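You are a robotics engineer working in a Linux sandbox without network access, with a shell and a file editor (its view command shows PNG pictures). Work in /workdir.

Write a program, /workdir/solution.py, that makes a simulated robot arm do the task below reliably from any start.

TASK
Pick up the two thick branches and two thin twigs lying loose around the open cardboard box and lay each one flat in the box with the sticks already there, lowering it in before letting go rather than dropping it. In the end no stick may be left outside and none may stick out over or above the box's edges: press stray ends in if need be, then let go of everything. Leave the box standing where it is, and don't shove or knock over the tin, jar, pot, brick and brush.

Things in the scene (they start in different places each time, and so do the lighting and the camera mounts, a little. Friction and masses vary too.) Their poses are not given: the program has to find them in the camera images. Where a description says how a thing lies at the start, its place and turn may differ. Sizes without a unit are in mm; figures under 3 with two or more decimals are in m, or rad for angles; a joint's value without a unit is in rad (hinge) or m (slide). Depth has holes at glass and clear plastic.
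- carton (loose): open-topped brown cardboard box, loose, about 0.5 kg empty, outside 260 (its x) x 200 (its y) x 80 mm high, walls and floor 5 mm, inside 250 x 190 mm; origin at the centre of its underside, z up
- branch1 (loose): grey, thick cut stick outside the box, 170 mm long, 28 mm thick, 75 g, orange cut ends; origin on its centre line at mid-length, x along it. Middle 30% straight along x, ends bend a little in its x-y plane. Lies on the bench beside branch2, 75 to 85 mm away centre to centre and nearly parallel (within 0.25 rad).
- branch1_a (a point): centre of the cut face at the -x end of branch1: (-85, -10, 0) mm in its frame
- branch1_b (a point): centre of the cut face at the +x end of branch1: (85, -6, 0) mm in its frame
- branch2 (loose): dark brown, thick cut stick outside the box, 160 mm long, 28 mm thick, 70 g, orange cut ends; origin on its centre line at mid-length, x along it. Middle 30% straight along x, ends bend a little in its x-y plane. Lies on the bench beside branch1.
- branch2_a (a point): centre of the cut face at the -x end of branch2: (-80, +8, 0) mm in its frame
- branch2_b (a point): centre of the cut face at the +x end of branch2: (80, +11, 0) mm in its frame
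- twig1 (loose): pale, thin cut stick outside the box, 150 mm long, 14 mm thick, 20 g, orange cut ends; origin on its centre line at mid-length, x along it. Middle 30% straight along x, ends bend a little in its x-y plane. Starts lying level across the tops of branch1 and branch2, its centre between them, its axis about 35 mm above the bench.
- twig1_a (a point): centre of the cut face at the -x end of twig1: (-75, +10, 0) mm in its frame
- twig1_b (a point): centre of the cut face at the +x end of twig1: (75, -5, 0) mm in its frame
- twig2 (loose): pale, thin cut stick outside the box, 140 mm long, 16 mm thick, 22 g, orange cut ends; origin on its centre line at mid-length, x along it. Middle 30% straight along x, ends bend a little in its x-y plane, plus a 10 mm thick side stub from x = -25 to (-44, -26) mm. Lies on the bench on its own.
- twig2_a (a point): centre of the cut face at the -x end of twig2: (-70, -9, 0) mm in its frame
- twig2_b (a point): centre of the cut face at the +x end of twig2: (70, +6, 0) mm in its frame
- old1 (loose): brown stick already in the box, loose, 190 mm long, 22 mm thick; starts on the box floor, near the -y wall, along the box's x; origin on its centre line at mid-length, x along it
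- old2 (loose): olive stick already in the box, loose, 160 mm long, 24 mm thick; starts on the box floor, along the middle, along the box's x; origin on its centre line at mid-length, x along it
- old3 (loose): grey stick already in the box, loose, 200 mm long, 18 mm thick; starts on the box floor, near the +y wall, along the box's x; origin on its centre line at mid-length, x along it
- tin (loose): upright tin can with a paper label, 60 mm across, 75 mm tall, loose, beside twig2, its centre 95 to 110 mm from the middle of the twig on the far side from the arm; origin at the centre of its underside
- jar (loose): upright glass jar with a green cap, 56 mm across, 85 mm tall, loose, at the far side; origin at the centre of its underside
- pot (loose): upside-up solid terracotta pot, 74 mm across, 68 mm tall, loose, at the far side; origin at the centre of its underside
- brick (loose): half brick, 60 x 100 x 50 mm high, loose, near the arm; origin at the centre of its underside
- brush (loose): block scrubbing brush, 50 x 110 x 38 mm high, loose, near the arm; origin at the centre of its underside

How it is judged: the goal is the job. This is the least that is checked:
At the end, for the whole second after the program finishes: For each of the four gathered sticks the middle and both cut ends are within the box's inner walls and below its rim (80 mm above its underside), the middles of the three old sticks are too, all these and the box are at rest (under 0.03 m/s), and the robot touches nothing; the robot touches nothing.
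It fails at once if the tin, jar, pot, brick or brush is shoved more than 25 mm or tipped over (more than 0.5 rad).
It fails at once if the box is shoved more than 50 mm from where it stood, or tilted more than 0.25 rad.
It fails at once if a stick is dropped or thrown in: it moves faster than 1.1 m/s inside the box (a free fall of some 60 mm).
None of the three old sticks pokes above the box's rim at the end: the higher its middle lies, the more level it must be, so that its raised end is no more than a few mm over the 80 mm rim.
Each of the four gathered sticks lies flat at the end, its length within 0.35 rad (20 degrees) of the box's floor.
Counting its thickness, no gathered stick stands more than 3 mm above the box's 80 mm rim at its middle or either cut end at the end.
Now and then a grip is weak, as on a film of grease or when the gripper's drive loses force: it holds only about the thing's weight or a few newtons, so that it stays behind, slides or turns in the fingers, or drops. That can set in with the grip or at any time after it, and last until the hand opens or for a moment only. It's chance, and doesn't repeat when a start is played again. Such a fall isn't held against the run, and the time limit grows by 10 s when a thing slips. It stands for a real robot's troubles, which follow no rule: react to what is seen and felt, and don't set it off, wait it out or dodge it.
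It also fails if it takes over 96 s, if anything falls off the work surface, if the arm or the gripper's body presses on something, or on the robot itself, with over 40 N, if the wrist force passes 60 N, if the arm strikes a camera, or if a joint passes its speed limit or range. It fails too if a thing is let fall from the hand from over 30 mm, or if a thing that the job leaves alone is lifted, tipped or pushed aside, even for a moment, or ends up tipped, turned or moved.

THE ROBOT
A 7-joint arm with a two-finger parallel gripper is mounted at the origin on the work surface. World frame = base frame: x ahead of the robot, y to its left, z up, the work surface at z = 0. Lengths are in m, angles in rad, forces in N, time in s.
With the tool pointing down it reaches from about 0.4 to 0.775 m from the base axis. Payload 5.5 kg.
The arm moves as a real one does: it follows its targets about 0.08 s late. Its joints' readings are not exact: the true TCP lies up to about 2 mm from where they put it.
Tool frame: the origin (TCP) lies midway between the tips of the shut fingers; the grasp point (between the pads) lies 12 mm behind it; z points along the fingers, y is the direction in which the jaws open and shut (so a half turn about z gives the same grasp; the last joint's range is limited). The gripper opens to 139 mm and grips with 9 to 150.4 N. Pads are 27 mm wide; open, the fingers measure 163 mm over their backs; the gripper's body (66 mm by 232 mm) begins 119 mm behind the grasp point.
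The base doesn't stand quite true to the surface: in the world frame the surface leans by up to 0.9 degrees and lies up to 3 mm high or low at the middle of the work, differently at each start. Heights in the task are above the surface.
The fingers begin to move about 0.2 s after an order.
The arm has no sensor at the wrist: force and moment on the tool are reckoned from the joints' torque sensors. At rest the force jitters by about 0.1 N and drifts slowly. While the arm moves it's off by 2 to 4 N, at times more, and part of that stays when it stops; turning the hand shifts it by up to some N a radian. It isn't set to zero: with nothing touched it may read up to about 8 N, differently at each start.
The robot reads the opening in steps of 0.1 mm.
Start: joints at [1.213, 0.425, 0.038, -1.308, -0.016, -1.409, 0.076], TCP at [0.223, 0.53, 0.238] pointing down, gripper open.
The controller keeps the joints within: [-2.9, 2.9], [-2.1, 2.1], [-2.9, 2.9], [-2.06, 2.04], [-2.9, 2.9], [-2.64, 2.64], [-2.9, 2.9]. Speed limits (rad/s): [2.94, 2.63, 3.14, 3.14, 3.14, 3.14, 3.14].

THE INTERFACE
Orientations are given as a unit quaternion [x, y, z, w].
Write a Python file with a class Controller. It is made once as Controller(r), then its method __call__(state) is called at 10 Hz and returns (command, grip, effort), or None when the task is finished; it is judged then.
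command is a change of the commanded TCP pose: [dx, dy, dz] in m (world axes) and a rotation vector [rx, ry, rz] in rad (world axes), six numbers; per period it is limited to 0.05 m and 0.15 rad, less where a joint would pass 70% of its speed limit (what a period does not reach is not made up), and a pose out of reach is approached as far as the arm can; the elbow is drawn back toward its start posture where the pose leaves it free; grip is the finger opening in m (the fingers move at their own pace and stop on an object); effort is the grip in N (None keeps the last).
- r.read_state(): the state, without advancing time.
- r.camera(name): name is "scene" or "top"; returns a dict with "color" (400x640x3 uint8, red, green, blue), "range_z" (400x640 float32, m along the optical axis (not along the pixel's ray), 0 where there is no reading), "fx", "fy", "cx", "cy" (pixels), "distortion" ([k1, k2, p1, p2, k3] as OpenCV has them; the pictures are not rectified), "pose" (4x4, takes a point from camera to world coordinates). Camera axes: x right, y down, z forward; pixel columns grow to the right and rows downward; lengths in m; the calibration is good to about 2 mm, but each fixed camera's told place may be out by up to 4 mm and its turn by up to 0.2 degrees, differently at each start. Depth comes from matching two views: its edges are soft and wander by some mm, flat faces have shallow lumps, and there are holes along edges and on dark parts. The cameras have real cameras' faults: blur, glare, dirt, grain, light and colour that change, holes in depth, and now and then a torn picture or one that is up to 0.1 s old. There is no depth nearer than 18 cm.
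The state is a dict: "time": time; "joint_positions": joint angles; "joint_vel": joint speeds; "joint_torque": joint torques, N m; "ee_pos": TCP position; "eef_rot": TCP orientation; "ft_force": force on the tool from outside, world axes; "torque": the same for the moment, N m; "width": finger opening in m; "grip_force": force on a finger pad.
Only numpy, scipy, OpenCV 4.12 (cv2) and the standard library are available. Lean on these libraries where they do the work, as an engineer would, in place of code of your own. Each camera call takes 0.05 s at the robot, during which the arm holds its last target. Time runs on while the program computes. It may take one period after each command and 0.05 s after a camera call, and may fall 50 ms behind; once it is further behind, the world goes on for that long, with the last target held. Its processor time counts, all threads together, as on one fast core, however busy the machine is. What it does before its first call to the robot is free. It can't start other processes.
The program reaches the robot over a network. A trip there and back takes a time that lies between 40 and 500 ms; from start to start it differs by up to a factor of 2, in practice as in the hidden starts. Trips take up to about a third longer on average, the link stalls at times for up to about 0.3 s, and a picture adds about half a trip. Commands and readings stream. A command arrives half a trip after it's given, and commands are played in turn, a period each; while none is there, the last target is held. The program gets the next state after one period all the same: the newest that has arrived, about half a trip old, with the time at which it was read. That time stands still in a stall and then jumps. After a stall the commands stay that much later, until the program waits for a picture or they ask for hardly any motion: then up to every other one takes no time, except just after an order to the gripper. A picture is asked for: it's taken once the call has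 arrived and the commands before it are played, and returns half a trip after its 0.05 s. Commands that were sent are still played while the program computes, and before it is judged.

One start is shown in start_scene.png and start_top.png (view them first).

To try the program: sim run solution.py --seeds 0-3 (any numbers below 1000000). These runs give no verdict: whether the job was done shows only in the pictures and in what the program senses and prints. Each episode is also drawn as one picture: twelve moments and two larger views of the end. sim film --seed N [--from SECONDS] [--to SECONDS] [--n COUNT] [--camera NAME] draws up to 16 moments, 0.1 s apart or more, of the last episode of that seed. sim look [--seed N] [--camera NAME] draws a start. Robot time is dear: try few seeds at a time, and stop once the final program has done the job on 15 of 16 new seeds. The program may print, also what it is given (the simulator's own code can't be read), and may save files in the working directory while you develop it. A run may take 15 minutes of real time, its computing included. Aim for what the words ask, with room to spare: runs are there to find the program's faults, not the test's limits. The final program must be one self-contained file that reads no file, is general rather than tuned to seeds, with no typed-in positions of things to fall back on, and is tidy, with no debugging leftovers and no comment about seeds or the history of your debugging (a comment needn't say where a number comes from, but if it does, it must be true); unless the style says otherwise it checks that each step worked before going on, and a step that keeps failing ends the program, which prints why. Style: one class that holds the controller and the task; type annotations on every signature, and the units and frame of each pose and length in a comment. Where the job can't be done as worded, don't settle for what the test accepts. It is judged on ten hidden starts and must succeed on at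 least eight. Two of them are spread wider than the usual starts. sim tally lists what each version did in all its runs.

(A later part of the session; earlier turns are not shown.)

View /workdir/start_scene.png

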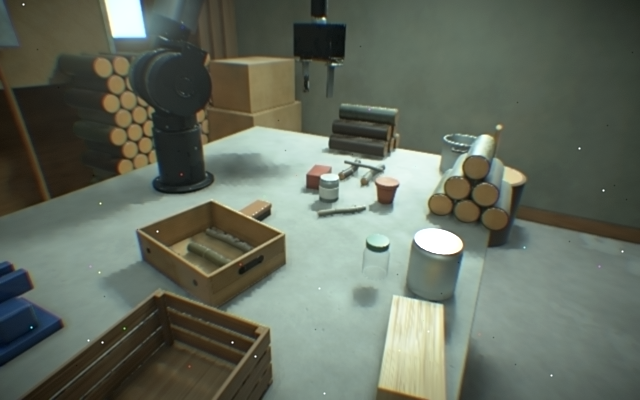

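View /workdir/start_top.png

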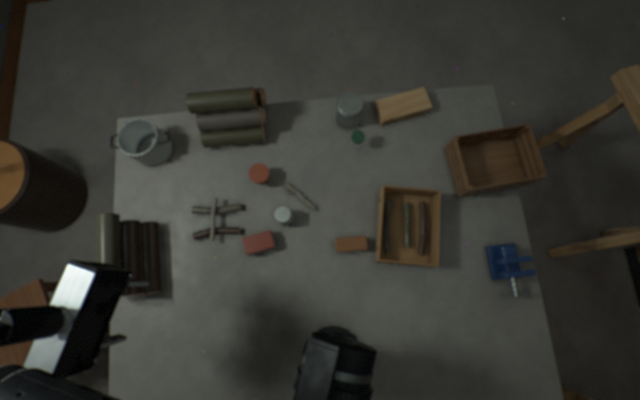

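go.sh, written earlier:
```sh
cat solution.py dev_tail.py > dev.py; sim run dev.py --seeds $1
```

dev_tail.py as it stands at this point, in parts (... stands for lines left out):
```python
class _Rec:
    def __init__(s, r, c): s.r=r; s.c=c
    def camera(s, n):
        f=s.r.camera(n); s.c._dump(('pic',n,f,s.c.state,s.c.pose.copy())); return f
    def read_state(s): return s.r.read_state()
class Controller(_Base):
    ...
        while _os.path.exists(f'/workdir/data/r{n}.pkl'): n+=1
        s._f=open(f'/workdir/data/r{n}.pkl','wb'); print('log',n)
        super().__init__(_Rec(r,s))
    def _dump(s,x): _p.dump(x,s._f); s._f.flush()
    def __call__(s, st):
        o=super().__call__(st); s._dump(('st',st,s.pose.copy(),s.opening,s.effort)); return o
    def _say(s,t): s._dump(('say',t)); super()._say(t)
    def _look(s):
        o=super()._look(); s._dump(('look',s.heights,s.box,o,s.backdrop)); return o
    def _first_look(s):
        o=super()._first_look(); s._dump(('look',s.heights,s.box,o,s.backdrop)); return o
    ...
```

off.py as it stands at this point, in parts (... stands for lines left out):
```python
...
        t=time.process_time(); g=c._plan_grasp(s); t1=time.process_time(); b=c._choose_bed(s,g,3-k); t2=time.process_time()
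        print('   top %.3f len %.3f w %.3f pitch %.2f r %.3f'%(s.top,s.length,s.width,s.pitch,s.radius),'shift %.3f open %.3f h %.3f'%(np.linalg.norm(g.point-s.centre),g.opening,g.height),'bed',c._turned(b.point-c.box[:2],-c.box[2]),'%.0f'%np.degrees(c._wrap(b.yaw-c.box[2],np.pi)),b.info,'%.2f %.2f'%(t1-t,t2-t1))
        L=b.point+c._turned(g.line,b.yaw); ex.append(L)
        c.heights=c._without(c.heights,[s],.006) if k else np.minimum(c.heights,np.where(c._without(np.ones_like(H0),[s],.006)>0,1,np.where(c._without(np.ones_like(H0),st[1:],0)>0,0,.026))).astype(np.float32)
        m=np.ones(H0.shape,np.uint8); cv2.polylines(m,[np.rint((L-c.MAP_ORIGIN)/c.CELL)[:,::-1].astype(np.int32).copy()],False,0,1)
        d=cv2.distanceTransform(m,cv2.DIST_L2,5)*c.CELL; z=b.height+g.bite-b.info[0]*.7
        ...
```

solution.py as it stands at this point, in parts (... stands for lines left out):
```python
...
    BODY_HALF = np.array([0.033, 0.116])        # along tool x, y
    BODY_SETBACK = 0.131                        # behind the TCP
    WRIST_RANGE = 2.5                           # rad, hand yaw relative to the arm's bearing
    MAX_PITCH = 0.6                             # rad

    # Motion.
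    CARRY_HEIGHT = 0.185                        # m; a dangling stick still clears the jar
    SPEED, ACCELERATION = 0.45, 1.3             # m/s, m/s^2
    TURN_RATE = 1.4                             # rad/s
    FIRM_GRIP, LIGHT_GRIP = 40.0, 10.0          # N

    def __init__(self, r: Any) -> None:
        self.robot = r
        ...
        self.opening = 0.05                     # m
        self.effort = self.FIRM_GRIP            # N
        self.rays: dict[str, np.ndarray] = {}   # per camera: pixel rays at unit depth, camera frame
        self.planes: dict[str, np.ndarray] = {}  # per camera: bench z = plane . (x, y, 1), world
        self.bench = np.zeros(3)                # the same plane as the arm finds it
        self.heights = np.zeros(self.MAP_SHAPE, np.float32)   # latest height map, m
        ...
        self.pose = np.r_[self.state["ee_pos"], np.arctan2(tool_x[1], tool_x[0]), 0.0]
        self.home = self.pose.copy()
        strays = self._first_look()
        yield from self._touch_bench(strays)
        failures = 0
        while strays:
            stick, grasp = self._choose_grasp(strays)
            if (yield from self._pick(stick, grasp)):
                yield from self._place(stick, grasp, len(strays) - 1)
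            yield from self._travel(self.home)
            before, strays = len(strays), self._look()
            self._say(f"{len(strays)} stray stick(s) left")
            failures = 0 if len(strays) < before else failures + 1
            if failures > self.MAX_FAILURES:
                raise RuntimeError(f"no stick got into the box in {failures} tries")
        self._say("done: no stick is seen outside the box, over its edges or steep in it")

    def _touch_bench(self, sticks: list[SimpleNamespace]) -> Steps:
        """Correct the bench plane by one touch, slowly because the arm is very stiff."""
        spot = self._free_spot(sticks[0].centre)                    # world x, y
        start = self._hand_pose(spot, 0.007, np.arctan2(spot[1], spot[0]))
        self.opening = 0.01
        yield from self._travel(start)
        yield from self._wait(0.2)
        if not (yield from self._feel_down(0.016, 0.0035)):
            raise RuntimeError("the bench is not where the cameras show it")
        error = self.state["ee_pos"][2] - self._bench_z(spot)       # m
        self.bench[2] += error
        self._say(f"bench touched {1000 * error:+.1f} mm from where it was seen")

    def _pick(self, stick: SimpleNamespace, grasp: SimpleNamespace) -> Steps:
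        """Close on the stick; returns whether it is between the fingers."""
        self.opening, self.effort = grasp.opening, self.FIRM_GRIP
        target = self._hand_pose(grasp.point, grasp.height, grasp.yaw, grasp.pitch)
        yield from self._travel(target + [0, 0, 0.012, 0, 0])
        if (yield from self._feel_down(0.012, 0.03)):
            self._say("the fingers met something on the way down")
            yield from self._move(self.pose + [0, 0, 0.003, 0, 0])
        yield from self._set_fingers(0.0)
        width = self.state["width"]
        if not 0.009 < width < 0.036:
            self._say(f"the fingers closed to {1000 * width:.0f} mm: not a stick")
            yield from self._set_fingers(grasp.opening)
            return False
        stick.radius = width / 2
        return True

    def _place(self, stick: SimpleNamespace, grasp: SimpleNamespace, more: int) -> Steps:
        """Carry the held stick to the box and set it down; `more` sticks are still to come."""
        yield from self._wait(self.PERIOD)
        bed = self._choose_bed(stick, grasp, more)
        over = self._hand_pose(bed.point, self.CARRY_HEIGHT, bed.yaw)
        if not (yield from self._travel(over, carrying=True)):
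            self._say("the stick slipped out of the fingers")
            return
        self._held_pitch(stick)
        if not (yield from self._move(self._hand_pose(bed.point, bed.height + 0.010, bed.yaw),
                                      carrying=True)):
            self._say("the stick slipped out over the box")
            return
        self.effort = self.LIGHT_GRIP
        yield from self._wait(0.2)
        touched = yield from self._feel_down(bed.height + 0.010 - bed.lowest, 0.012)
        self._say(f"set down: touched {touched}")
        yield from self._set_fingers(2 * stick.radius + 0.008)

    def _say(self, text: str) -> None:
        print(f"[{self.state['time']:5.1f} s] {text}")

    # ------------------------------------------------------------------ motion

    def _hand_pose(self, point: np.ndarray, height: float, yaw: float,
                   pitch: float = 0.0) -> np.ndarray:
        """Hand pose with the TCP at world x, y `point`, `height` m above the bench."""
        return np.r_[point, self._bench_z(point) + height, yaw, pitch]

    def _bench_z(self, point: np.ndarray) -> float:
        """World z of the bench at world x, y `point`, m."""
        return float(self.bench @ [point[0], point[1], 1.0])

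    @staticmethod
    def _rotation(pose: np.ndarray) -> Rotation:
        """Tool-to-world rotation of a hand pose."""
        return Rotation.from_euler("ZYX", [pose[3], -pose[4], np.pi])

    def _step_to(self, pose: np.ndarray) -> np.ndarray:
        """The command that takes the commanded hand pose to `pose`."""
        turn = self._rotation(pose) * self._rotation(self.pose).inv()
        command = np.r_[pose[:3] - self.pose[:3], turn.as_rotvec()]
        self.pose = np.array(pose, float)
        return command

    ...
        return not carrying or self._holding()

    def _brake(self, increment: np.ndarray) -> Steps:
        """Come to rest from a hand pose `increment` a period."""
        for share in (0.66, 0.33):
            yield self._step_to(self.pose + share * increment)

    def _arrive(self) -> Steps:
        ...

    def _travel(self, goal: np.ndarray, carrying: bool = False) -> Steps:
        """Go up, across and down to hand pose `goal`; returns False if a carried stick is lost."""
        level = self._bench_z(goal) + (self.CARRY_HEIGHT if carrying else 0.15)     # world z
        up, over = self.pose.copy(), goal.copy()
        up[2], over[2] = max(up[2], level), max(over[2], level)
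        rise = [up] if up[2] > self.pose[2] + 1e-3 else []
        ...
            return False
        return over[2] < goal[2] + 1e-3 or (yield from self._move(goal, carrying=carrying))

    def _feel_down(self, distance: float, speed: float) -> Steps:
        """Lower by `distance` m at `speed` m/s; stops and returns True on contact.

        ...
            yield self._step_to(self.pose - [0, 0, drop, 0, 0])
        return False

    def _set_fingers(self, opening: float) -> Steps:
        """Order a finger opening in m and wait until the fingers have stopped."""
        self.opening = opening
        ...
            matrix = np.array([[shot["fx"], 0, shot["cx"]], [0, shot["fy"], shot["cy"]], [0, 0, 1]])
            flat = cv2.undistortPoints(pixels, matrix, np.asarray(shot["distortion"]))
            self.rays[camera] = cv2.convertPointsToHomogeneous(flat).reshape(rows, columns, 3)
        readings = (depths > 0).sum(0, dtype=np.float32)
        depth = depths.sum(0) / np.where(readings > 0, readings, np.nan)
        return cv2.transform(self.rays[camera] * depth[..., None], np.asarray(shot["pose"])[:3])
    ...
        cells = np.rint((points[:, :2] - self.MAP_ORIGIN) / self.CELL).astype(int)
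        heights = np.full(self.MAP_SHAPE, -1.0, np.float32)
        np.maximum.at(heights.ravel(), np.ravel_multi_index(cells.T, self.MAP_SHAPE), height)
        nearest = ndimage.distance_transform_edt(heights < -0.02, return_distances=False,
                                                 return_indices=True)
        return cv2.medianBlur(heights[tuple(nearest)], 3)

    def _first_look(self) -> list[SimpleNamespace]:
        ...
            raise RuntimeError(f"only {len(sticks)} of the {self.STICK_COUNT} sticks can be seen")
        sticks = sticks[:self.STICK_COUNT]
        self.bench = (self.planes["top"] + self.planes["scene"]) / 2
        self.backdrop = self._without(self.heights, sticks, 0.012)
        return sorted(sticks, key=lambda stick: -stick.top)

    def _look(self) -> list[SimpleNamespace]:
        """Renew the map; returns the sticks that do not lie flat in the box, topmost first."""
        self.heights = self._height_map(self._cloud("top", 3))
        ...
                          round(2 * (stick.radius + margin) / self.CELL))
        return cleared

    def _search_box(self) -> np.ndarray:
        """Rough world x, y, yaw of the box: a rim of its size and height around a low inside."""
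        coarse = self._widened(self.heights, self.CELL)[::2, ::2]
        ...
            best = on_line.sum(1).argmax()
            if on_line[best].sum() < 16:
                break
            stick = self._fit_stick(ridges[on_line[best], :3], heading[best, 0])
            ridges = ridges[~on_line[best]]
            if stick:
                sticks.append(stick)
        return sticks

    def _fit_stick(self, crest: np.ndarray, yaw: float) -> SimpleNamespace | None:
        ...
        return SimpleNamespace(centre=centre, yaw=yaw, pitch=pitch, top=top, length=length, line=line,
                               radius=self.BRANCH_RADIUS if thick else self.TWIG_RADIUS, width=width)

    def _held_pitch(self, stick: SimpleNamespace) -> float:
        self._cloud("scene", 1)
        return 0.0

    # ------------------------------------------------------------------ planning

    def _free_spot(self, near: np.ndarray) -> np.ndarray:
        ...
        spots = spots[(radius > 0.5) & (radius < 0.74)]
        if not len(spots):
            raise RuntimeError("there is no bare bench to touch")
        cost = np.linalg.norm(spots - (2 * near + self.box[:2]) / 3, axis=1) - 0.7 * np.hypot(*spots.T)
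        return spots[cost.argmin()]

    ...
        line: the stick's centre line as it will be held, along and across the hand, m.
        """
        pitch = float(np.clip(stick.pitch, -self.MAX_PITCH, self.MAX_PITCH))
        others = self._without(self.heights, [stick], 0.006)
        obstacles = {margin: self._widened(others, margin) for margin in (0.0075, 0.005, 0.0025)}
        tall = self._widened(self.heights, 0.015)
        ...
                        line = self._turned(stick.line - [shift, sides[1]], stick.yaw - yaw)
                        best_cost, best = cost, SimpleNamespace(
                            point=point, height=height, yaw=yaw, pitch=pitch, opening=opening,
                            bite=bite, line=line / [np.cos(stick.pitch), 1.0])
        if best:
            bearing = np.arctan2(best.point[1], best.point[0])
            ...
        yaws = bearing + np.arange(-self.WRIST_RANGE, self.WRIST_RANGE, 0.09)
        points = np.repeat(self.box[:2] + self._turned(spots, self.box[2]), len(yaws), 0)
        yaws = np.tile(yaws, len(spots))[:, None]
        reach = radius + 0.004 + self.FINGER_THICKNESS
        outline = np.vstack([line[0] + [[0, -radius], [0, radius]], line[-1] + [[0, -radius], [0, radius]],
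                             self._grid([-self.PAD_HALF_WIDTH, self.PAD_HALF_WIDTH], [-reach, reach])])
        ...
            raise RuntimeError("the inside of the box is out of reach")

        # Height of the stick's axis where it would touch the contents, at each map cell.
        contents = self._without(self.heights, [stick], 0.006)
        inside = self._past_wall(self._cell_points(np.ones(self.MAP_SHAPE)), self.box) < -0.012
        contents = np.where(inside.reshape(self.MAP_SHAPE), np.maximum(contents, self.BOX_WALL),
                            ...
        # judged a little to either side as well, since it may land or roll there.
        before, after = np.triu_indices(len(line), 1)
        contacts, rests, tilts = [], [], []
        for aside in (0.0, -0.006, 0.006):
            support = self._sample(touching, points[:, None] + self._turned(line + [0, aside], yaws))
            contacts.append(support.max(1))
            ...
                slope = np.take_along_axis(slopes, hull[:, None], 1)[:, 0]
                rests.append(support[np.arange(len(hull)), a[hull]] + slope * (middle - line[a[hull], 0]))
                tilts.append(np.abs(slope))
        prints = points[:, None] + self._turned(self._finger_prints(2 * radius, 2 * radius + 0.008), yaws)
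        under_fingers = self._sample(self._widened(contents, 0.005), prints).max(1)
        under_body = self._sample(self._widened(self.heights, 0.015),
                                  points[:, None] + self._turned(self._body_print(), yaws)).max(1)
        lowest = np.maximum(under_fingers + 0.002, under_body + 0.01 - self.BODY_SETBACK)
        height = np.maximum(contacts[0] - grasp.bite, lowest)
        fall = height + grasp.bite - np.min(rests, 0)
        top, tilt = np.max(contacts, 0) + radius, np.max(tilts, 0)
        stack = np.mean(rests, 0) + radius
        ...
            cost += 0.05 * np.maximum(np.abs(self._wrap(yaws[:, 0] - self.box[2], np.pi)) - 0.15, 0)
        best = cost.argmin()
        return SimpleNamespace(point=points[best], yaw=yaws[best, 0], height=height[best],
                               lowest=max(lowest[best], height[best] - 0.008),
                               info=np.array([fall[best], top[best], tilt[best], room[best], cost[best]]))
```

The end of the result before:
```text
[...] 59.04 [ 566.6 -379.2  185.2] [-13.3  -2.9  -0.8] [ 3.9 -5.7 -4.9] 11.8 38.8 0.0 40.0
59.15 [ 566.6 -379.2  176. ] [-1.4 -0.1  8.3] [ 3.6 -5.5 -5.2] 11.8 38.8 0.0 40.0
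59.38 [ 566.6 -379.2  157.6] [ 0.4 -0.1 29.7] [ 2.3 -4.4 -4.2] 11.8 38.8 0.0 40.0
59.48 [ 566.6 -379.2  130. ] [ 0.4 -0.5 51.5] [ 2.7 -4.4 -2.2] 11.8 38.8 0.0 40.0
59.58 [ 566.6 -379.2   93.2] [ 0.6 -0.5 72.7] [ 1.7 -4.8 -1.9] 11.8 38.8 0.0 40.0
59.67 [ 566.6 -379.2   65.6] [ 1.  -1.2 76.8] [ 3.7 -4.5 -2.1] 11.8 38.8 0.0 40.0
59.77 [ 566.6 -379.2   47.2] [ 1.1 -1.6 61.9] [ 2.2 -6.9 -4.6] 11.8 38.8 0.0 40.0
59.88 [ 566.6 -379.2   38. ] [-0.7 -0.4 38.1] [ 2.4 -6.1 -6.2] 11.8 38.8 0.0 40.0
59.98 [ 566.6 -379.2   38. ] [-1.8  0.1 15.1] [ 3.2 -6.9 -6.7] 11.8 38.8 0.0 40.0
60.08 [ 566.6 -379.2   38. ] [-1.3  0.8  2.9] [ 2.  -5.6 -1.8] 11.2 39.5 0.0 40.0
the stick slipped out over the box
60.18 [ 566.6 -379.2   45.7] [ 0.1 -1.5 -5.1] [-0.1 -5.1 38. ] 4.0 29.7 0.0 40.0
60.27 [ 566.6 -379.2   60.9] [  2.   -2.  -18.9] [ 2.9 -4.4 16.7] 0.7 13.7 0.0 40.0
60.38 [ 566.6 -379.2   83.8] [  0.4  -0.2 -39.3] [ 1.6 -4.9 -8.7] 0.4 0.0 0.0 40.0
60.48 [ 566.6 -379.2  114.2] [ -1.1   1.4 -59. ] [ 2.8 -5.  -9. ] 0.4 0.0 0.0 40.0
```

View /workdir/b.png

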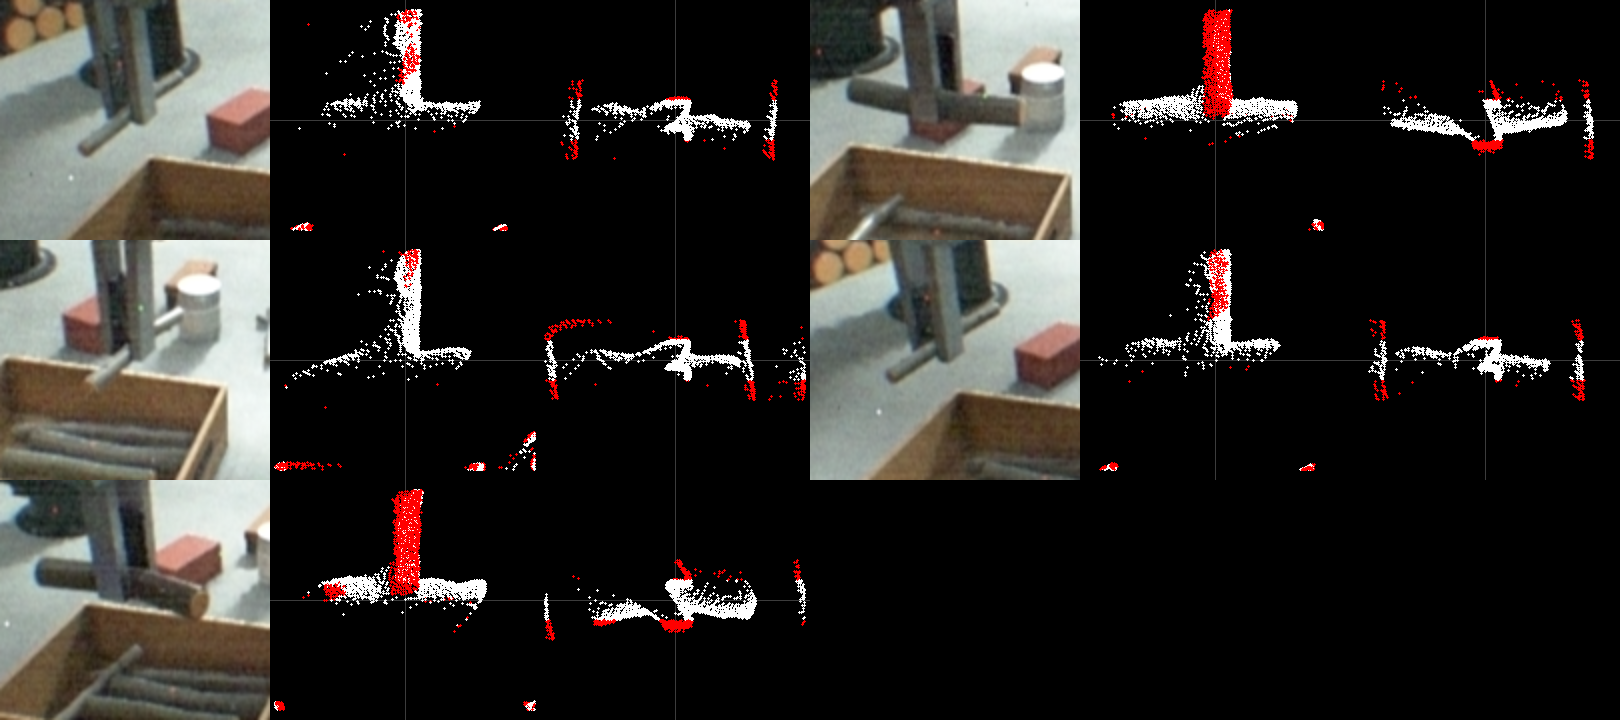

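```bash
cd /workdir; python3 - <<'E'
s=open('solution.py').read()
def rep(a,b):
    global s
    assert s.count(a)==1,a
    s=s.replace(a,b)
def between(a,b,new):
    global s
    i=s.index(a); j=s.index(b,i); s=s[:i]+new+s[j:]
between("        failures = 0\n","    def _say(",'''        failures = 0
        while strays:
            stick, grasp = self._choose_grasp(strays)
            placed = ((yield from self._pick(stick, grasp))
                      and (yield from self._place(stick, grasp, len(strays) - 1)))
            yield from self._travel(self.home)
            before, strays = len(strays), self._look(len(strays) - placed)
            self._say(f"{len(strays)} stray stick(s) left")
            failures = 0 if len(strays) < before else failures + 1
            if failures > self.MAX_FAILURES:
                raise RuntimeError(f"no stick got into the box in {failures} tries")
        self._say("done: no stick is seen outside the box, over its edges or steep in it")

    def _touch_bench(self, near: np.ndarray) -> Steps:
        """Correct the bench plane by one slow touch somewhere `near` a world x, y."""
        spot = self._free_spot(near)                                # world x, y
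        self.opening = 0.01
        yield from self._travel(self._hand_pose(spot, 0.007, np.arctan2(spot[1], spot[0])))
        yield from self._wait(0.2)
        if not (yield from self._feel_down(0.018, 0.004)):
            raise RuntimeError("the bench is not where the cameras show it")
        error = self.state["ee_pos"][2] - self._bench_z(spot)       # m
        self.bench[2] += error
        self._say(f"bench touched {1000 * error:+.1f} mm from where it was seen")

    def _pick(self, stick: SimpleNamespace, grasp: SimpleNamespace) -> Steps:
        """Close on the stick; returns whether it is between the fingers."""
        self.opening, self.effort = grasp.opening, self.FIRM_GRIP
        target = self._hand_pose(grasp.point, grasp.height, grasp.yaw, grasp.pitch)
        last_stretch, speed = (0.016, 0.008) if grasp.tight else (0.010, 0.03)  # m, m/s
        yield from self._travel(target + [0, 0, last_stretch, 0, 0])
        if (yield from self._feel_down(last_stretch, speed)):
            self._say("the fingers met something on the way down")
            yield from self._wait(0.2)
        for _ in range(2):
            yield from self._set_fingers(0.0)
            width, force = self.state["width"], self.state["grip_force"]
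            if 0.009 < width < 0.036 and force > self.FIRM_GRIP / 2:
                stick.radius = width / 2
                return True
            self._say(f"no sound grip: {1000 * width:.0f} mm, {force:.0f} N")
            yield from self._set_fingers(grasp.opening)
        return False

    def _place(self, stick: SimpleNamespace, grasp: SimpleNamespace, more: int) -> Steps:
        """Carry the held stick to the box and set it down; returns False if it was lost.

        `more` sticks are still to come after this one.
        """
        bed = self._choose_bed(stick, grasp, more)
        if not (yield from self._travel(self._hand_pose(bed.point, self.CARRY_HEIGHT, bed.yaw), True)):
            self._say("the stick slipped out of the fingers")
            return False
        pitch = 0.0                             # of the hand, to level a stick that has turned
        turn, slide = self._seen_in_hand(stick, grasp)
        if turn or slide:
            self._say(f"the stick has turned {turn:+.2f} rad and slid {1000 * slide:+.0f} mm")
            grasp.line[:, 0] += slide
            bed = self._choose_bed(stick, grasp, more)
            pitch = float(np.clip(-turn, -self.MAX_PITCH_IN_BOX, self.MAX_PITCH_IN_BOX))
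            yield from self._move(self._hand_pose(bed.point, self.CARRY_HEIGHT, bed.yaw, pitch))
        # Held lightly, the stick gives way in the fingers when it meets something.  The slow
        # stretch begins where the fingertips would still clear it if it had fallen out.
        self.effort = self.LIGHT_GRIP
        start = bed.height + grasp.bite + stick.radius + 0.002                  # height, m
        lowest = bed.lowest + self.PAD_HALF_WIDTH * abs(np.sin(pitch))          # height, m
        touched = False
        if (yield from self._move(self._hand_pose(bed.point, start, bed.yaw, pitch), carrying=True)):
            yield from self._wait(0.1)
            touched = yield from self._feel_down(start - lowest, 0.015, carrying=True)
        held = self._holding()
        if not held:
            self._say("the stick slipped out over the box")
            return False
        self._say("set down" if touched else "lowered as far as the fingers have room")
        yield from self._set_fingers(2 * stick.radius + self.RELEASE_GAP)
        return True

''')
rep("self._touch_bench(strays)","self._touch_bench(np.mean([stick.centre for stick in strays] + [self.box[:2]], 0))")
rep("spots - (2 * near + self.box[:2]) / 3","spots - near")
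rep("    MAX_PITCH = 0.6                             # rad\n","    MAX_PITCH, MAX_PITCH_IN_BOX = 0.6, 0.45     # rad\n")
rep("    FIRM_GRIP, LIGHT_GRIP = 40.0, 10.0          # N\n","    FIRM_GRIP, LIGHT_GRIP = 40.0, 12.0          # N\n    RELEASE_GAP = 0.007                         # m, added to the opening to let go\n")
rep("self._finger_prints(2 * radius, 2 * radius + 0.008)","self._finger_prints(2 * radius, 2 * radius + self.RELEASE_GAP)")
rep("reach = radius + 0.004 + self.FINGER_THICKNESS","reach = radius + self.RELEASE_GAP / 2 + self.FINGER_THICKNESS")
rep('''        for share in (0.66, 0.33):
            yield self._step_to(self.pose + share * increment)''','''        for share in (0.66, 0.33):
            yield self._step_to(self.pose + share * increment * [1, 1, increment[2] > 0, 1, 1])''')
rep('Come to rest from a hand pose `increment` a period.','Come to rest from a hand pose `increment` a period, without going any lower.')
rep('''        level = self._bench_z(goal) + (self.CARRY_HEIGHT if carrying else 0.15)     # world z
''','''        around = np.linspace(-1, 1, 9) * (0.09 if carrying else 0.04)               # m
        swept = self._path(self.pose, goal)[:, None, :2] + self._grid(around, around)
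        tallest = self._sample(self.heights, swept).max()                           # height, m
        level = self._bench_z(goal) + max(self.CARRY_HEIGHT if carrying else 0.14, tallest + 0.03)
''')
between("    def _feel_down(","    def _set_fingers(",'''    def _feel_down(self, distance: float, speed: float, carrying: bool = False) -> Steps:
        """Lower by `distance` m at `speed` m/s; on contact eases off and returns True.

        The arm is very stiff, so the command never runs far ahead of the reported pose:
        a stalled link then cannot drive the fingers into what they have met.
        """
        floor, step = self.pose[2] - distance, speed * self.PERIOD              # m
        forces: list[float] = []                # N, world z
        remaining = 4 if carrying else 2        # periods for the arm to catch up at the end
        while remaining and (self._holding() or not carrying):
            forces.append(self.state["ft_force"][2])
            # The wrist force drifts as the arm sets off; an empty finger's pad reads zero.
            rise = forces[-1] - np.median(forces[-6:-1]) if len(forces) > 5 else 0.0
            on_pad = self.state["grip_force"] - (self.effort if carrying else 0.0)
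            if on_pad > 2.0 or rise > (3.0 if carrying else 6.0):
                eased = self.pose.copy()
                eased[2] = self.state["ee_pos"][2] + (0.0 if carrying else 0.001)
                yield self._step_to(eased)
                return True
            ahead = self.state["ee_pos"][2] - self.pose[2] > 3.5 * step + 0.001
            remaining -= self.pose[2] <= floor + 1e-6
            drop = 0.0 if ahead else min(step, self.pose[2] - floor)
            yield self._step_to(self.pose - [0, 0, drop, 0, 0])
            patience = patience - 1 if ahead else 20
            if not patience:
                raise RuntimeError("the arm does not follow its commands")
        return False

''')
rep("        while remaining and (self._holding()","        patience = 20                           # periods to wait for an arm that lags\n        while remaining and (self._holding()")
between("    def _look(self)","    def _search_box(",'''    def _look(self, expected: int) -> list[SimpleNamespace]:
        """Renew the map; returns the sticks that do not lie flat in the box, topmost first.

        Looks again if there seem to be fewer of them than `expected`.
        """
        for _ in range(3):
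            self.heights = self._height_map(self._cloud("top", 3))
            self.box = self._refine_box(self.box)
            sticks = self._find_sticks(self.heights - self.backdrop > 0.006)
            strays = sorted(filter(self._is_stray, sticks), key=lambda stick: -stick.top)
            if len(strays) >= expected:
                break
        return strays

    def _is_stray(self, stick: SimpleNamespace) -> bool:
        """Whether the stick lies outside the box, reaches up to its rim or leans in it."""
        highest = stick.top + abs(np.sin(stick.pitch)) * stick.length / 2       # height, m
        return bool(self._past_wall(stick.centre, self.box) > 0
                    or highest > self.BOX_HEIGHT + 0.002 or abs(stick.pitch) > 0.32)

    def _without(self, sticks: list[SimpleNamespace], margin: float) -> np.ndarray:
        """The height map with `sticks`, and `margin` m around them, replaced by what is beside."""
        covered = np.zeros(self.MAP_SHAPE, np.uint8)
        for stick in sticks:
            line = stick.centre + self._turned(stick.line, stick.yaw)
            cells = np.rint((line - self.MAP_ORIGIN) / self.CELL).astype(np.int32)[:, ::-1]
            cv2.polylines(covered, [np.ascontiguousarray(cells)], False, 1,
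                          round(2 * (stick.radius + margin) / self.CELL))
        return np.minimum(self.heights, self._filled(self.heights, covered))

    @staticmethod
    def _filled(heights: np.ndarray, gaps: np.ndarray) -> np.ndarray:
        """A map whose `gaps` take the nearest other cell's value."""
        nearest = ndimage.distance_transform_edt(gaps, return_distances=False, return_indices=True)
        return heights[tuple(nearest)]

''')
rep('''        nearest = ndimage.distance_transform_edt(heights < -0.02, return_distances=False,
                                                 return_indices=True)
        return cv2.medianBlur(heights[tuple(nearest)], 3)''','''        return cv2.medianBlur(self._filled(heights, heights < -0.02), 3)''')
rep("self._without(self.heights, sticks, 0.012)","self._without(sticks, 0.016)")
rep("others = self._without(self.heights, [stick], 0.006)","others = self._without([stick], 0.009)")
rep("contents = self._without(self.heights, [stick], 0.006)","contents = self._without([stick], 0.004)")
rep('''            stick = self._fit_stick(ridges[on_line[best], :3], heading[best, 0])
            ridges = ridges[~on_line[best]]
            if stick:
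                sticks.append(stick)
''','''            # Follow the bend as well, and use up all crest points that belong to this stick.
            along, aside = local[best].T
            bend = np.polyfit(along[on_line[best]], aside[on_line[best]], 2)
            off_bend = np.abs(aside - np.polyval(bend, along))
            own = (np.abs(along) < 0.13) & (np.abs(ridges[:, 2] - expected[best]) < 0.007)
            crest = on_line[best] | (own & (off_bend < 0.004) & (np.abs(along) < 0.10)
                                     & (np.abs(self._wrap(ridges[:, 3] - heading[best], np.pi)) < 0.6))
            stick = self._fit_stick(ridges[crest, :3], heading[best, 0])
            if stick:
                sticks.append(stick)
                line = stick.centre + self._turned(stick.line, stick.yaw)
                distance = np.linalg.norm(ridges[:, None, :2] - line, axis=2).min(1)
                crest |= own & (distance < stick.radius + 0.004)
            ridges = ridges[~crest]
''')
between("    def _held_pitch(","    # ------------------------------------------------------------------ planning",'''    def _seen_in_hand(self, stick: SimpleNamespace, grasp: SimpleNamespace) -> tuple[float, float]:
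        """How far the held stick has turned up (rad) and slid along (m) the level hand's x.

        Each is zero unless it is clearly more than the scene camera's error.
        """
        points = self._cloud("scene", 1).reshape(-1, 3) - self.pose[:3].astype(np.float32)
        points = points[np.abs(points).max(1) < 0.15]                 # from the TCP, world axes
        height = points[:, 2] + self.pose[2] - self._bench_z(self.pose)
        below = self._sample(self._widened(self.heights, 0.015), points[:, :2] + self.pose[:2])
        along, aside = self._turned(points[:, :2], -self.pose[3]).T
        up = points[:, 2] - grasp.bite
        fingers = (np.abs(along) < self.PAD_HALF_WIDTH + 0.012) & (up > -0.02)
        keep = (np.abs(aside) < 0.028) & ~fingers & (up < 0.09) & (height > below + 0.025)
        side_view = np.c_[along, up][keep]
        if len(side_view) < 30:
            return 0.0, 0.0
        # The direction through the fingers along which the most points lie.
        turns = np.arange(-1.55, 1.56, 0.05)
        turned = self._turned(side_view, -turns[:, None])
        support = [np.exp(-((turned[..., 1] - lift) / stick.radius) ** 2).sum(1)
                   for lift in (-0.005, 0.0, 0.005, 0.010)]
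        best = np.max(support, 0).argmax()
        on_stick = turned[best][np.abs(turned[best, :, 1]) < stick.radius + 0.008, 0]
        if len(on_stick) < 30:
            return 0.0, 0.0
        # Depth smears away from the camera, so only the nearer end is trusted.
        view = self.eyes["scene"] - self.pose[:3]
        facing = np.cos(turns[best]) * self._turned(view[:2], -self.pose[3])[0] + np.sin(turns[best]) * view[2]
        slide = (np.percentile(on_stick, 98.5) - grasp.line[-1, 0] if facing > 0
                 else np.percentile(on_stick, 1.5) - grasp.line[0, 0])
        self._say(f"HELD {turns[best]:.2f} {slide:.3f} {len(on_stick)}")
        return (float(turns[best]) if abs(turns[best]) > 0.25 else 0.0,
                float(slide) if 0.016 < abs(slide) < 0.07 else 0.0)

''')
rep("        self.planes: dict","        self.eyes: dict[str, np.ndarray] = {}   # per camera: its place, world frame\n        self.planes: dict")
rep("        readings = (depths","        self.eyes[camera] = np.asarray(shot[\"pose\"])[:3, 3]\n        readings = (depths")
rep("bite=bite, line=line","tight=margin < 0.007 or gap < 0.01 or axis > 0.045, bite=bite, line=line")
rep("under_fingers + 0.002","under_fingers + 0.004")
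rep("for aside in (0.0, -0.006, 0.006):","for aside in (0.0, -0.008, 0.008):")
rep("fall = height + grasp.bite - np.min(rests, 0)","fall = height + grasp.bite - (np.min(rests[:2], 0) + np.min(rests, 0)) / 2")
rep("max(lowest[best], height[best] - 0.008)","max(lowest[best], height[best] - 0.012)")
open('solution.py','w').write(s)
t=open('dev_tail.py').read()
t=t.replace("s.c._dump(('pic',n,f,s.c.state,s.c.pose.copy()))","s.c._dump(('pic',n,dict(f,color=f['color'] if n=='scene' else None),s.c.state,s.c.pose.copy()))").replace("def _look(s):\n        o=super()._look()","def _look(s,*a):\n        o=super()._look(*a)").replace("_p.dump(x,s._f); s._f.flush()","\n        if s._f.tell()<6e7: _p.dump(x,s._f); s._f.flush()")
open('dev_tail.py','w').write(t)
t=open('off.py').read()
i=t.index("        c.heights=c._without(c.heights"); j=t.index("\n",i)
t=t[:i]+"        c.heights=c._without([s],.012)"+t[j:]
open('off.py','w').write(t)
E
OMP_NUM_THREADS=1 python3 off.py | cut -c1-170; sh go.sh 0-1
```

```text
0 box [ 0.49  -0.374  0.255] t 0.36 spot [0.64  0.318]
   top 0.041 len 0.142 w 0.014 pitch 0.01 r 0.008 shift 0.000 open 0.044 h 0.027 bed [-0.078  0.   ] -87 [0.004 0.04  0.021 0.019 0.015] 0.01 0.14
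   top 0.028 len 0.170 w 0.023 pitch -0.04 r 0.014 shift 0.025 open 0.056 h 0.009 bed [0.    0.004] 11 [0.003 0.061 0.067 0.019 0.042] 0.01 0.10
   top 0.027 len 0.162 w 0.023 pitch -0.01 r 0.014 shift 0.000 open 0.056 h 0.008 bed [ 0.024 -0.048] 1 [0.001 0.055 0.023 0.015 0.043] 0.01 0.09
   top 0.016 len 0.132 w 0.022 pitch -0.01 r 0.008 shift 0.000 open 0.044 h 0.003 bed [-0.006  0.048] 11 [0.011 0.055 0.157 0.021 0.044] 0.01 0.14
1 box [0.377 0.39  0.269] t 0.32 spot [ 0.485 -0.372]
   top 0.041 len 0.144 w 0.015 pitch 0.00 r 0.008 shift 0.000 open 0.044 h 0.027 bed [-0.078  0.   ] 88 [0.006 0.043 0.056 0.02  0.021] 0.02 0.13
   top 0.029 len 0.152 w 0.018 pitch -0.01 r 0.014 shift 0.020 open 0.056 h 0.009 bed [ 0.    -0.044] -10 [0.004 0.059 0.086 0.018 0.044] 0.01 0.08
   top 0.028 len 0.162 w 0.019 pitch 0.01 r 0.014 shift 0.040 open 0.056 h 0.009 bed [-0.012  0.028] -10 [0.002 0.061 0.037 0.019 0.043] 0.01 0.08
   top 0.013 len 0.148 w 0.021 pitch -0.02 r 0.008 shift 0.000 open 0.044 h 0.003 bed [-0.084  0.   ] 88 [0.013 0.063 0.067 0.017 0.061] 0.01 0.13
2 box [ 0.485 -0.257  0.02 ] t 0.33 spot [0.627 0.305]
   top 0.041 len 0.146 w 0.016 pitch -0.01 r 0.008 shift 0.000 open 0.044 h 0.027 bed [0.078 0.   ] -89 [0.005 0.042 0.006 0.02  0.016] 0.01 0.13
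   top 0.027 len 0.160 w 0.023 pitch -0.05 r 0.014 shift 0.020 open 0.056 h 0.008 bed [-0.006 -0.032] 8 [0.004 0.053 0.039 0.015 0.043] 0.01 0.09
   top 0.026 len 0.170 w 0.019 pitch 0.03 r 0.014 shift 0.020 open 0.056 h 0.008 bed [-0.042  0.024] 8 [0.003 0.06  0.056 0.015 0.045] 0.01 0.09
   top 0.014 len 0.134 w 0.022 pitch 0.01 r 0.008 shift 0.000 open 0.044 h 0.003 bed [0.078 0.   ] 80 [0.002 0.063 0.066 0.02  0.044] 0.01 0.13
3 box [ 0.502 -0.369  0.283] t 0.34 spot [0.603 0.34 ]
   top 0.040 len 0.146 w 0.012 pitch -0.00 r 0.008 shift 0.000 open 0.044 h 0.026 bed [0.078 0.   ] 88 [0.006 0.046 0.018 0.019 0.021] 0.01 0.15
   top 0.028 len 0.156 w 0.022 pitch 0.03 r 0.014 shift 0.025 open 0.056 h 0.008 bed [0.006 0.036] 10 [0.01  0.062 0.162 0.019 0.047] 0.01 0.09
   top 0.026 len 0.170 w 0.021 pitch 0.00 r 0.014 shift 0.000 open 0.056 h 0.008 bed [-0.018 -0.032] 16 [0.004 0.062 0.071 0.02  0.05 ] 0.01 0.09
   top 0.015 len 0.146 w 0.020 pitch 0.00 r 0.008 shift 0.000 open 0.044 h 0.003 bed [-0.018  0.032] 5 [0.001 0.059 0.003 0.032 0.038] 0.01 0.13
4 box [0.547 0.288 0.221] t 0.32 spot [ 0.552 -0.385]
   top 0.042 len 0.144 w 0.014 pitch -0.03 r 0.008 shift 0.000 open 0.044 h 0.028 bed [0.084 0.   ] -86 [0.003 0.042 0.06  0.017 0.019] 0.01 0.13
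   top 0.029 len 0.158 w 0.021 pitch -0.02 r 0.014 shift 0.010 open 0.056 h 0.010 bed [-0.03   0.044] 6 [0.001 0.048 0.025 0.019 0.035] 0.01 0.08
   top 0.027 len 0.172 w 0.019 pitch -0.01 r 0.014 shift 0.000 open 0.056 h 0.008 bed [-0.018 -0.012] 1 [0.001 0.058 0.052 0.022 0.04 ] 0.01 0.09
   top 0.015 len 0.130 w 0.021 pitch -0.01 r 0.008 shift 0.000 open 0.044 h 0.003 bed [ 0.    -0.056] 1 [0.002 0.047 0.057 0.015 0.041] 0.01 0.13
5 box [ 0.551  0.218 -0.121] t 0.36 spot [ 0.647 -0.272]
   top 0.040 len 0.140 w 0.013 pitch -0.00 r 0.008 shift 0.000 open 0.044 h 0.026 bed [-0.078  0.   ] -89 [0.009 0.043 0.065 0.02  0.02 ] 0.01 0.13
   top 0.028 len 0.156 w 0.021 pitch 0.00 r 0.014 shift 0.000 open 0.056 h 0.008 bed [0.024 0.036] 9 [0.006 0.049 0.015 0.017 0.042] 0.01 0.09
   top 0.027 len 0.170 w 0.021 pitch 0.02 r 0.014 shift 0.000 open 0.056 h 0.008 bed [ 0.024 -0.048] -1 [0.003 0.054 0.021 0.016 0.042] 0.01 0.09
   top 0.016 len 0.140 w 0.024 pitch -0.00 r 0.008 shift 0.000 open 0.044 h 0.003 bed [-0.084  0.   ] 86 [0.003 0.061 0.046 0.017 0.045] 0.01 0.14
6 box [ 0.58  -0.236 -0.086] t 0.35 spot [0.555 0.43 ]
   top 0.041 len 0.144 w 0.014 pitch -0.00 r 0.008 shift 0.005 open 0.044 h 0.027 bed [-0.084  0.008] -83 [0.003 0.039 0.025 0.016 0.02 ] 0.01 0.13
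   top 0.029 len 0.160 w 0.020 pitch 0.03 r 0.014 shift 0.020 open 0.056 h 0.008 bed [0.036 0.012] 5 [0.001 0.059 0.12  0.022 0.041] 0.01 0.09
   top 0.029 len 0.170 w 0.022 pitch 0.02 r 0.014 shift 0.000 open 0.056 h 0.009 bed [ 0.024 -0.048] 10 [0.004 0.064 0.145 0.016 0.057] 0.01 0.09
   top 0.014 len 0.132 w 0.023 pitch -0.01 r 0.008 shift 0.000 open 0.044 h 0.003 bed [0.006 0.052] 5 [0.01  0.036 0.085 0.019 0.038] 0.01 0.14
7 box [ 0.509  0.24  -0.172] t 0.35 spot [ 0.645 -0.36 ]
   top 0.041 len 0.150 w 0.013 pitch 0.01 r 0.008 shift 0.000 open 0.044 h 0.027 bed [0.078 0.   ] -88 [0.006 0.044 0.066 0.02  0.021] 0.01 0.14
   top 0.027 len 0.154 w 0.022 pitch -0.02 r 0.014 shift 0.025 open 0.056 h 0.008 bed [ 0.    -0.024] -10 [0.003 0.061 0.071 0.019 0.046] 0.01 0.09
   top 0.027 len 0.160 w 0.021 pitch 0.00 r 0.014 shift 0.025 open 0.056 h 0.008 bed [-0.048  0.048] -5 [0.004 0.057 0.109 0.016 0.047] 0.01 0.09
   top 0.015 len 0.146 w 0.022 pitch 0.01 r 0.008 shift 0.000 open 0.044 h 0.003 bed [0.084 0.004] -88 [0.007 0.058 0.118 0.016 0.05 ] 0.01 0.14
seed 0: ran (66.53 s, 0.38 s of it while the program computed)
  peaks (forces smoothed over 0.04 s; joint_speed as a share of its limit): {'wrist_N': 25.25, 'joint_speed': 0.73}
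  printed:
    log 1
    [  6.9 s] bench touched -3.1 mm from where it was seen
    [  6.9 s] grasp r 0.008 top 0.042 len 0.142 pitch -0.00 shift 0.000 h 0.028 open 0.044
    [ 10.8 s] bed w 0.0132 at [-0.078  0.   ] -87 deg h 0.027 low 0.027 [0.004 0.039 0.035 0.02  0.013]
    [ 13.4 s] HELD -0.05 0.006 238
    [ 15.6 s] set down
    [ 19.5 s] 4 stray stick(s) left
    [ 19.5 s] grasp r 0.014 top 0.029 len 0.160 pitch 0.01 shift 0.000 h 0.009 open 0.056
    [ 23.7 s] bed w 0.0278 at [-0.012  0.036] -9 deg h 0.039 low 0.031 [0.003 0.06  0.063 0.025 0.04 ]
    [ 26.3 s] HELD 0.00 -0.003 696
    [ 29.6 s] set down
    [ 34.3 s] 3 stray stick(s) left
    [ 34.3 s] grasp r 0.014 top 0.029 len 0.170 pitch -0.00 shift 0.000 h 0.009 open 0.056
    [ 38.5 s] bed w 0.0274 at [ 0.012 -0.012] 6 deg h 0.034 low 0.032 [0.002 0.056 0.033 0.029 0.034]
    [ 41.2 s] HELD 0.00 -0.009 852
    [ 43.8 s] set down
    [ 48.5 s] 2 stray stick(s) left
    [ 48.5 s] grasp r 0.008 top 0.022 len 0.156 pitch -0.17 shift 0.046 h 0.016 open 0.044
    [ 54.8 s] no sound grip: 1 mm, 0 N
    [ 56.0 s] no sound grip: 1 mm, 0 N
    [ 59.6 s] 2 stray stick(s) left
    [ 59.6 s] grasp r 0.008 top 0.018 len 0.142 pitch 0.04 shift 0.040 h 0.003 open 0.044
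    [ 65.2 s] giving up: the arm cannot reach [0.198 0.762 0.244]
seed 1: ran (66.83 s, 0.39 s of it while the program computed)
  peaks (forces smoothed over 0.04 s; joint_speed as a share of its limit): {'wrist_N': 14.2, 'joint_speed': 0.62}
  printed:
    log 2
    [  5.7 s] bench touched +2.6 mm from where it was seen
    [  5.7 s] grasp r 0.008 top 0.041 len 0.146 pitch -0.02 shift 0.000 h 0.027 open 0.044
    [  9.6 s] bed w 0.0132 at [-0.078  0.   ] 88 deg h 0.030 low 0.030 [0.007 0.04  0.052 0.02  0.019]
    [ 14.8 s] lowered as far as the fingers have room
    [ 16.9 s] 4 stray stick(s) left
    [ 16.9 s] grasp r 0.014 top 0.029 len 0.164 pitch 0.00 shift 0.000 h 0.009 open 0.056
    [ 22.5 s] bed w 0.0277 at [-0.012  0.02 ] -5 deg h 0.036 low 0.030 [0.001 0.056 0.026 0.026 0.036]
    [ 25.4 s] HELD 0.00 0.001 142
    [ 27.6 s] set down
    [ 30.6 s] 2 stray stick(s) left
    [ 30.6 s] grasp r 0.014 top 0.029 len 0.154 pitch 0.01 shift 0.000 h 0.009 open 0.056
    [ 36.6 s] bed w 0.0274 at [-0.018 -0.016] 1 deg h 0.036 low 0.030 [0.    0.057 0.027 0.022 0.036]
    [ 39.2 s] HELD 0.00 0.003 139
    [ 41.4 s] set down
    [ 43.4 s] 1 stray stick(s) left
    [ 43.4 s] grasp r 0.008 top 0.011 len 0.182 pitch -0.05 shift 0.000 h 0.004 open 0.044
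    [ 48.0 s] bed w 0.0154 at [0.054 0.   ] 62 deg h 0.037 low 0.037 [0.003 0.049 0.069 0.022 0.034]
    [ 50.3 s] HELD 0.00 -0.003 48
    [ 52.8 s] lowered as far as the fingers have room
    [ 55.0 s] 2 stray stick(s) left
    [ 55.0 s] grasp r 0.008 top 0.019 len 0.194 pitch -0.19 shift 0.045 h 0.006 open 0.044
    [ 60.6 s] no sound grip: 0 mm, 0 N
    [ 61.8 s] no sound grip: 0 mm, 0 N
    [ 64.3 s] 1 stray stick(s) left
    [ 64.3 s] giving up: there is no room for the fingers beside any stray stick
seed 0 drawn, picture: /workdir/pics/film_13_0.png
seed 1 drawn, picture: /workdir/pics/film_13_1.png
2 run
```

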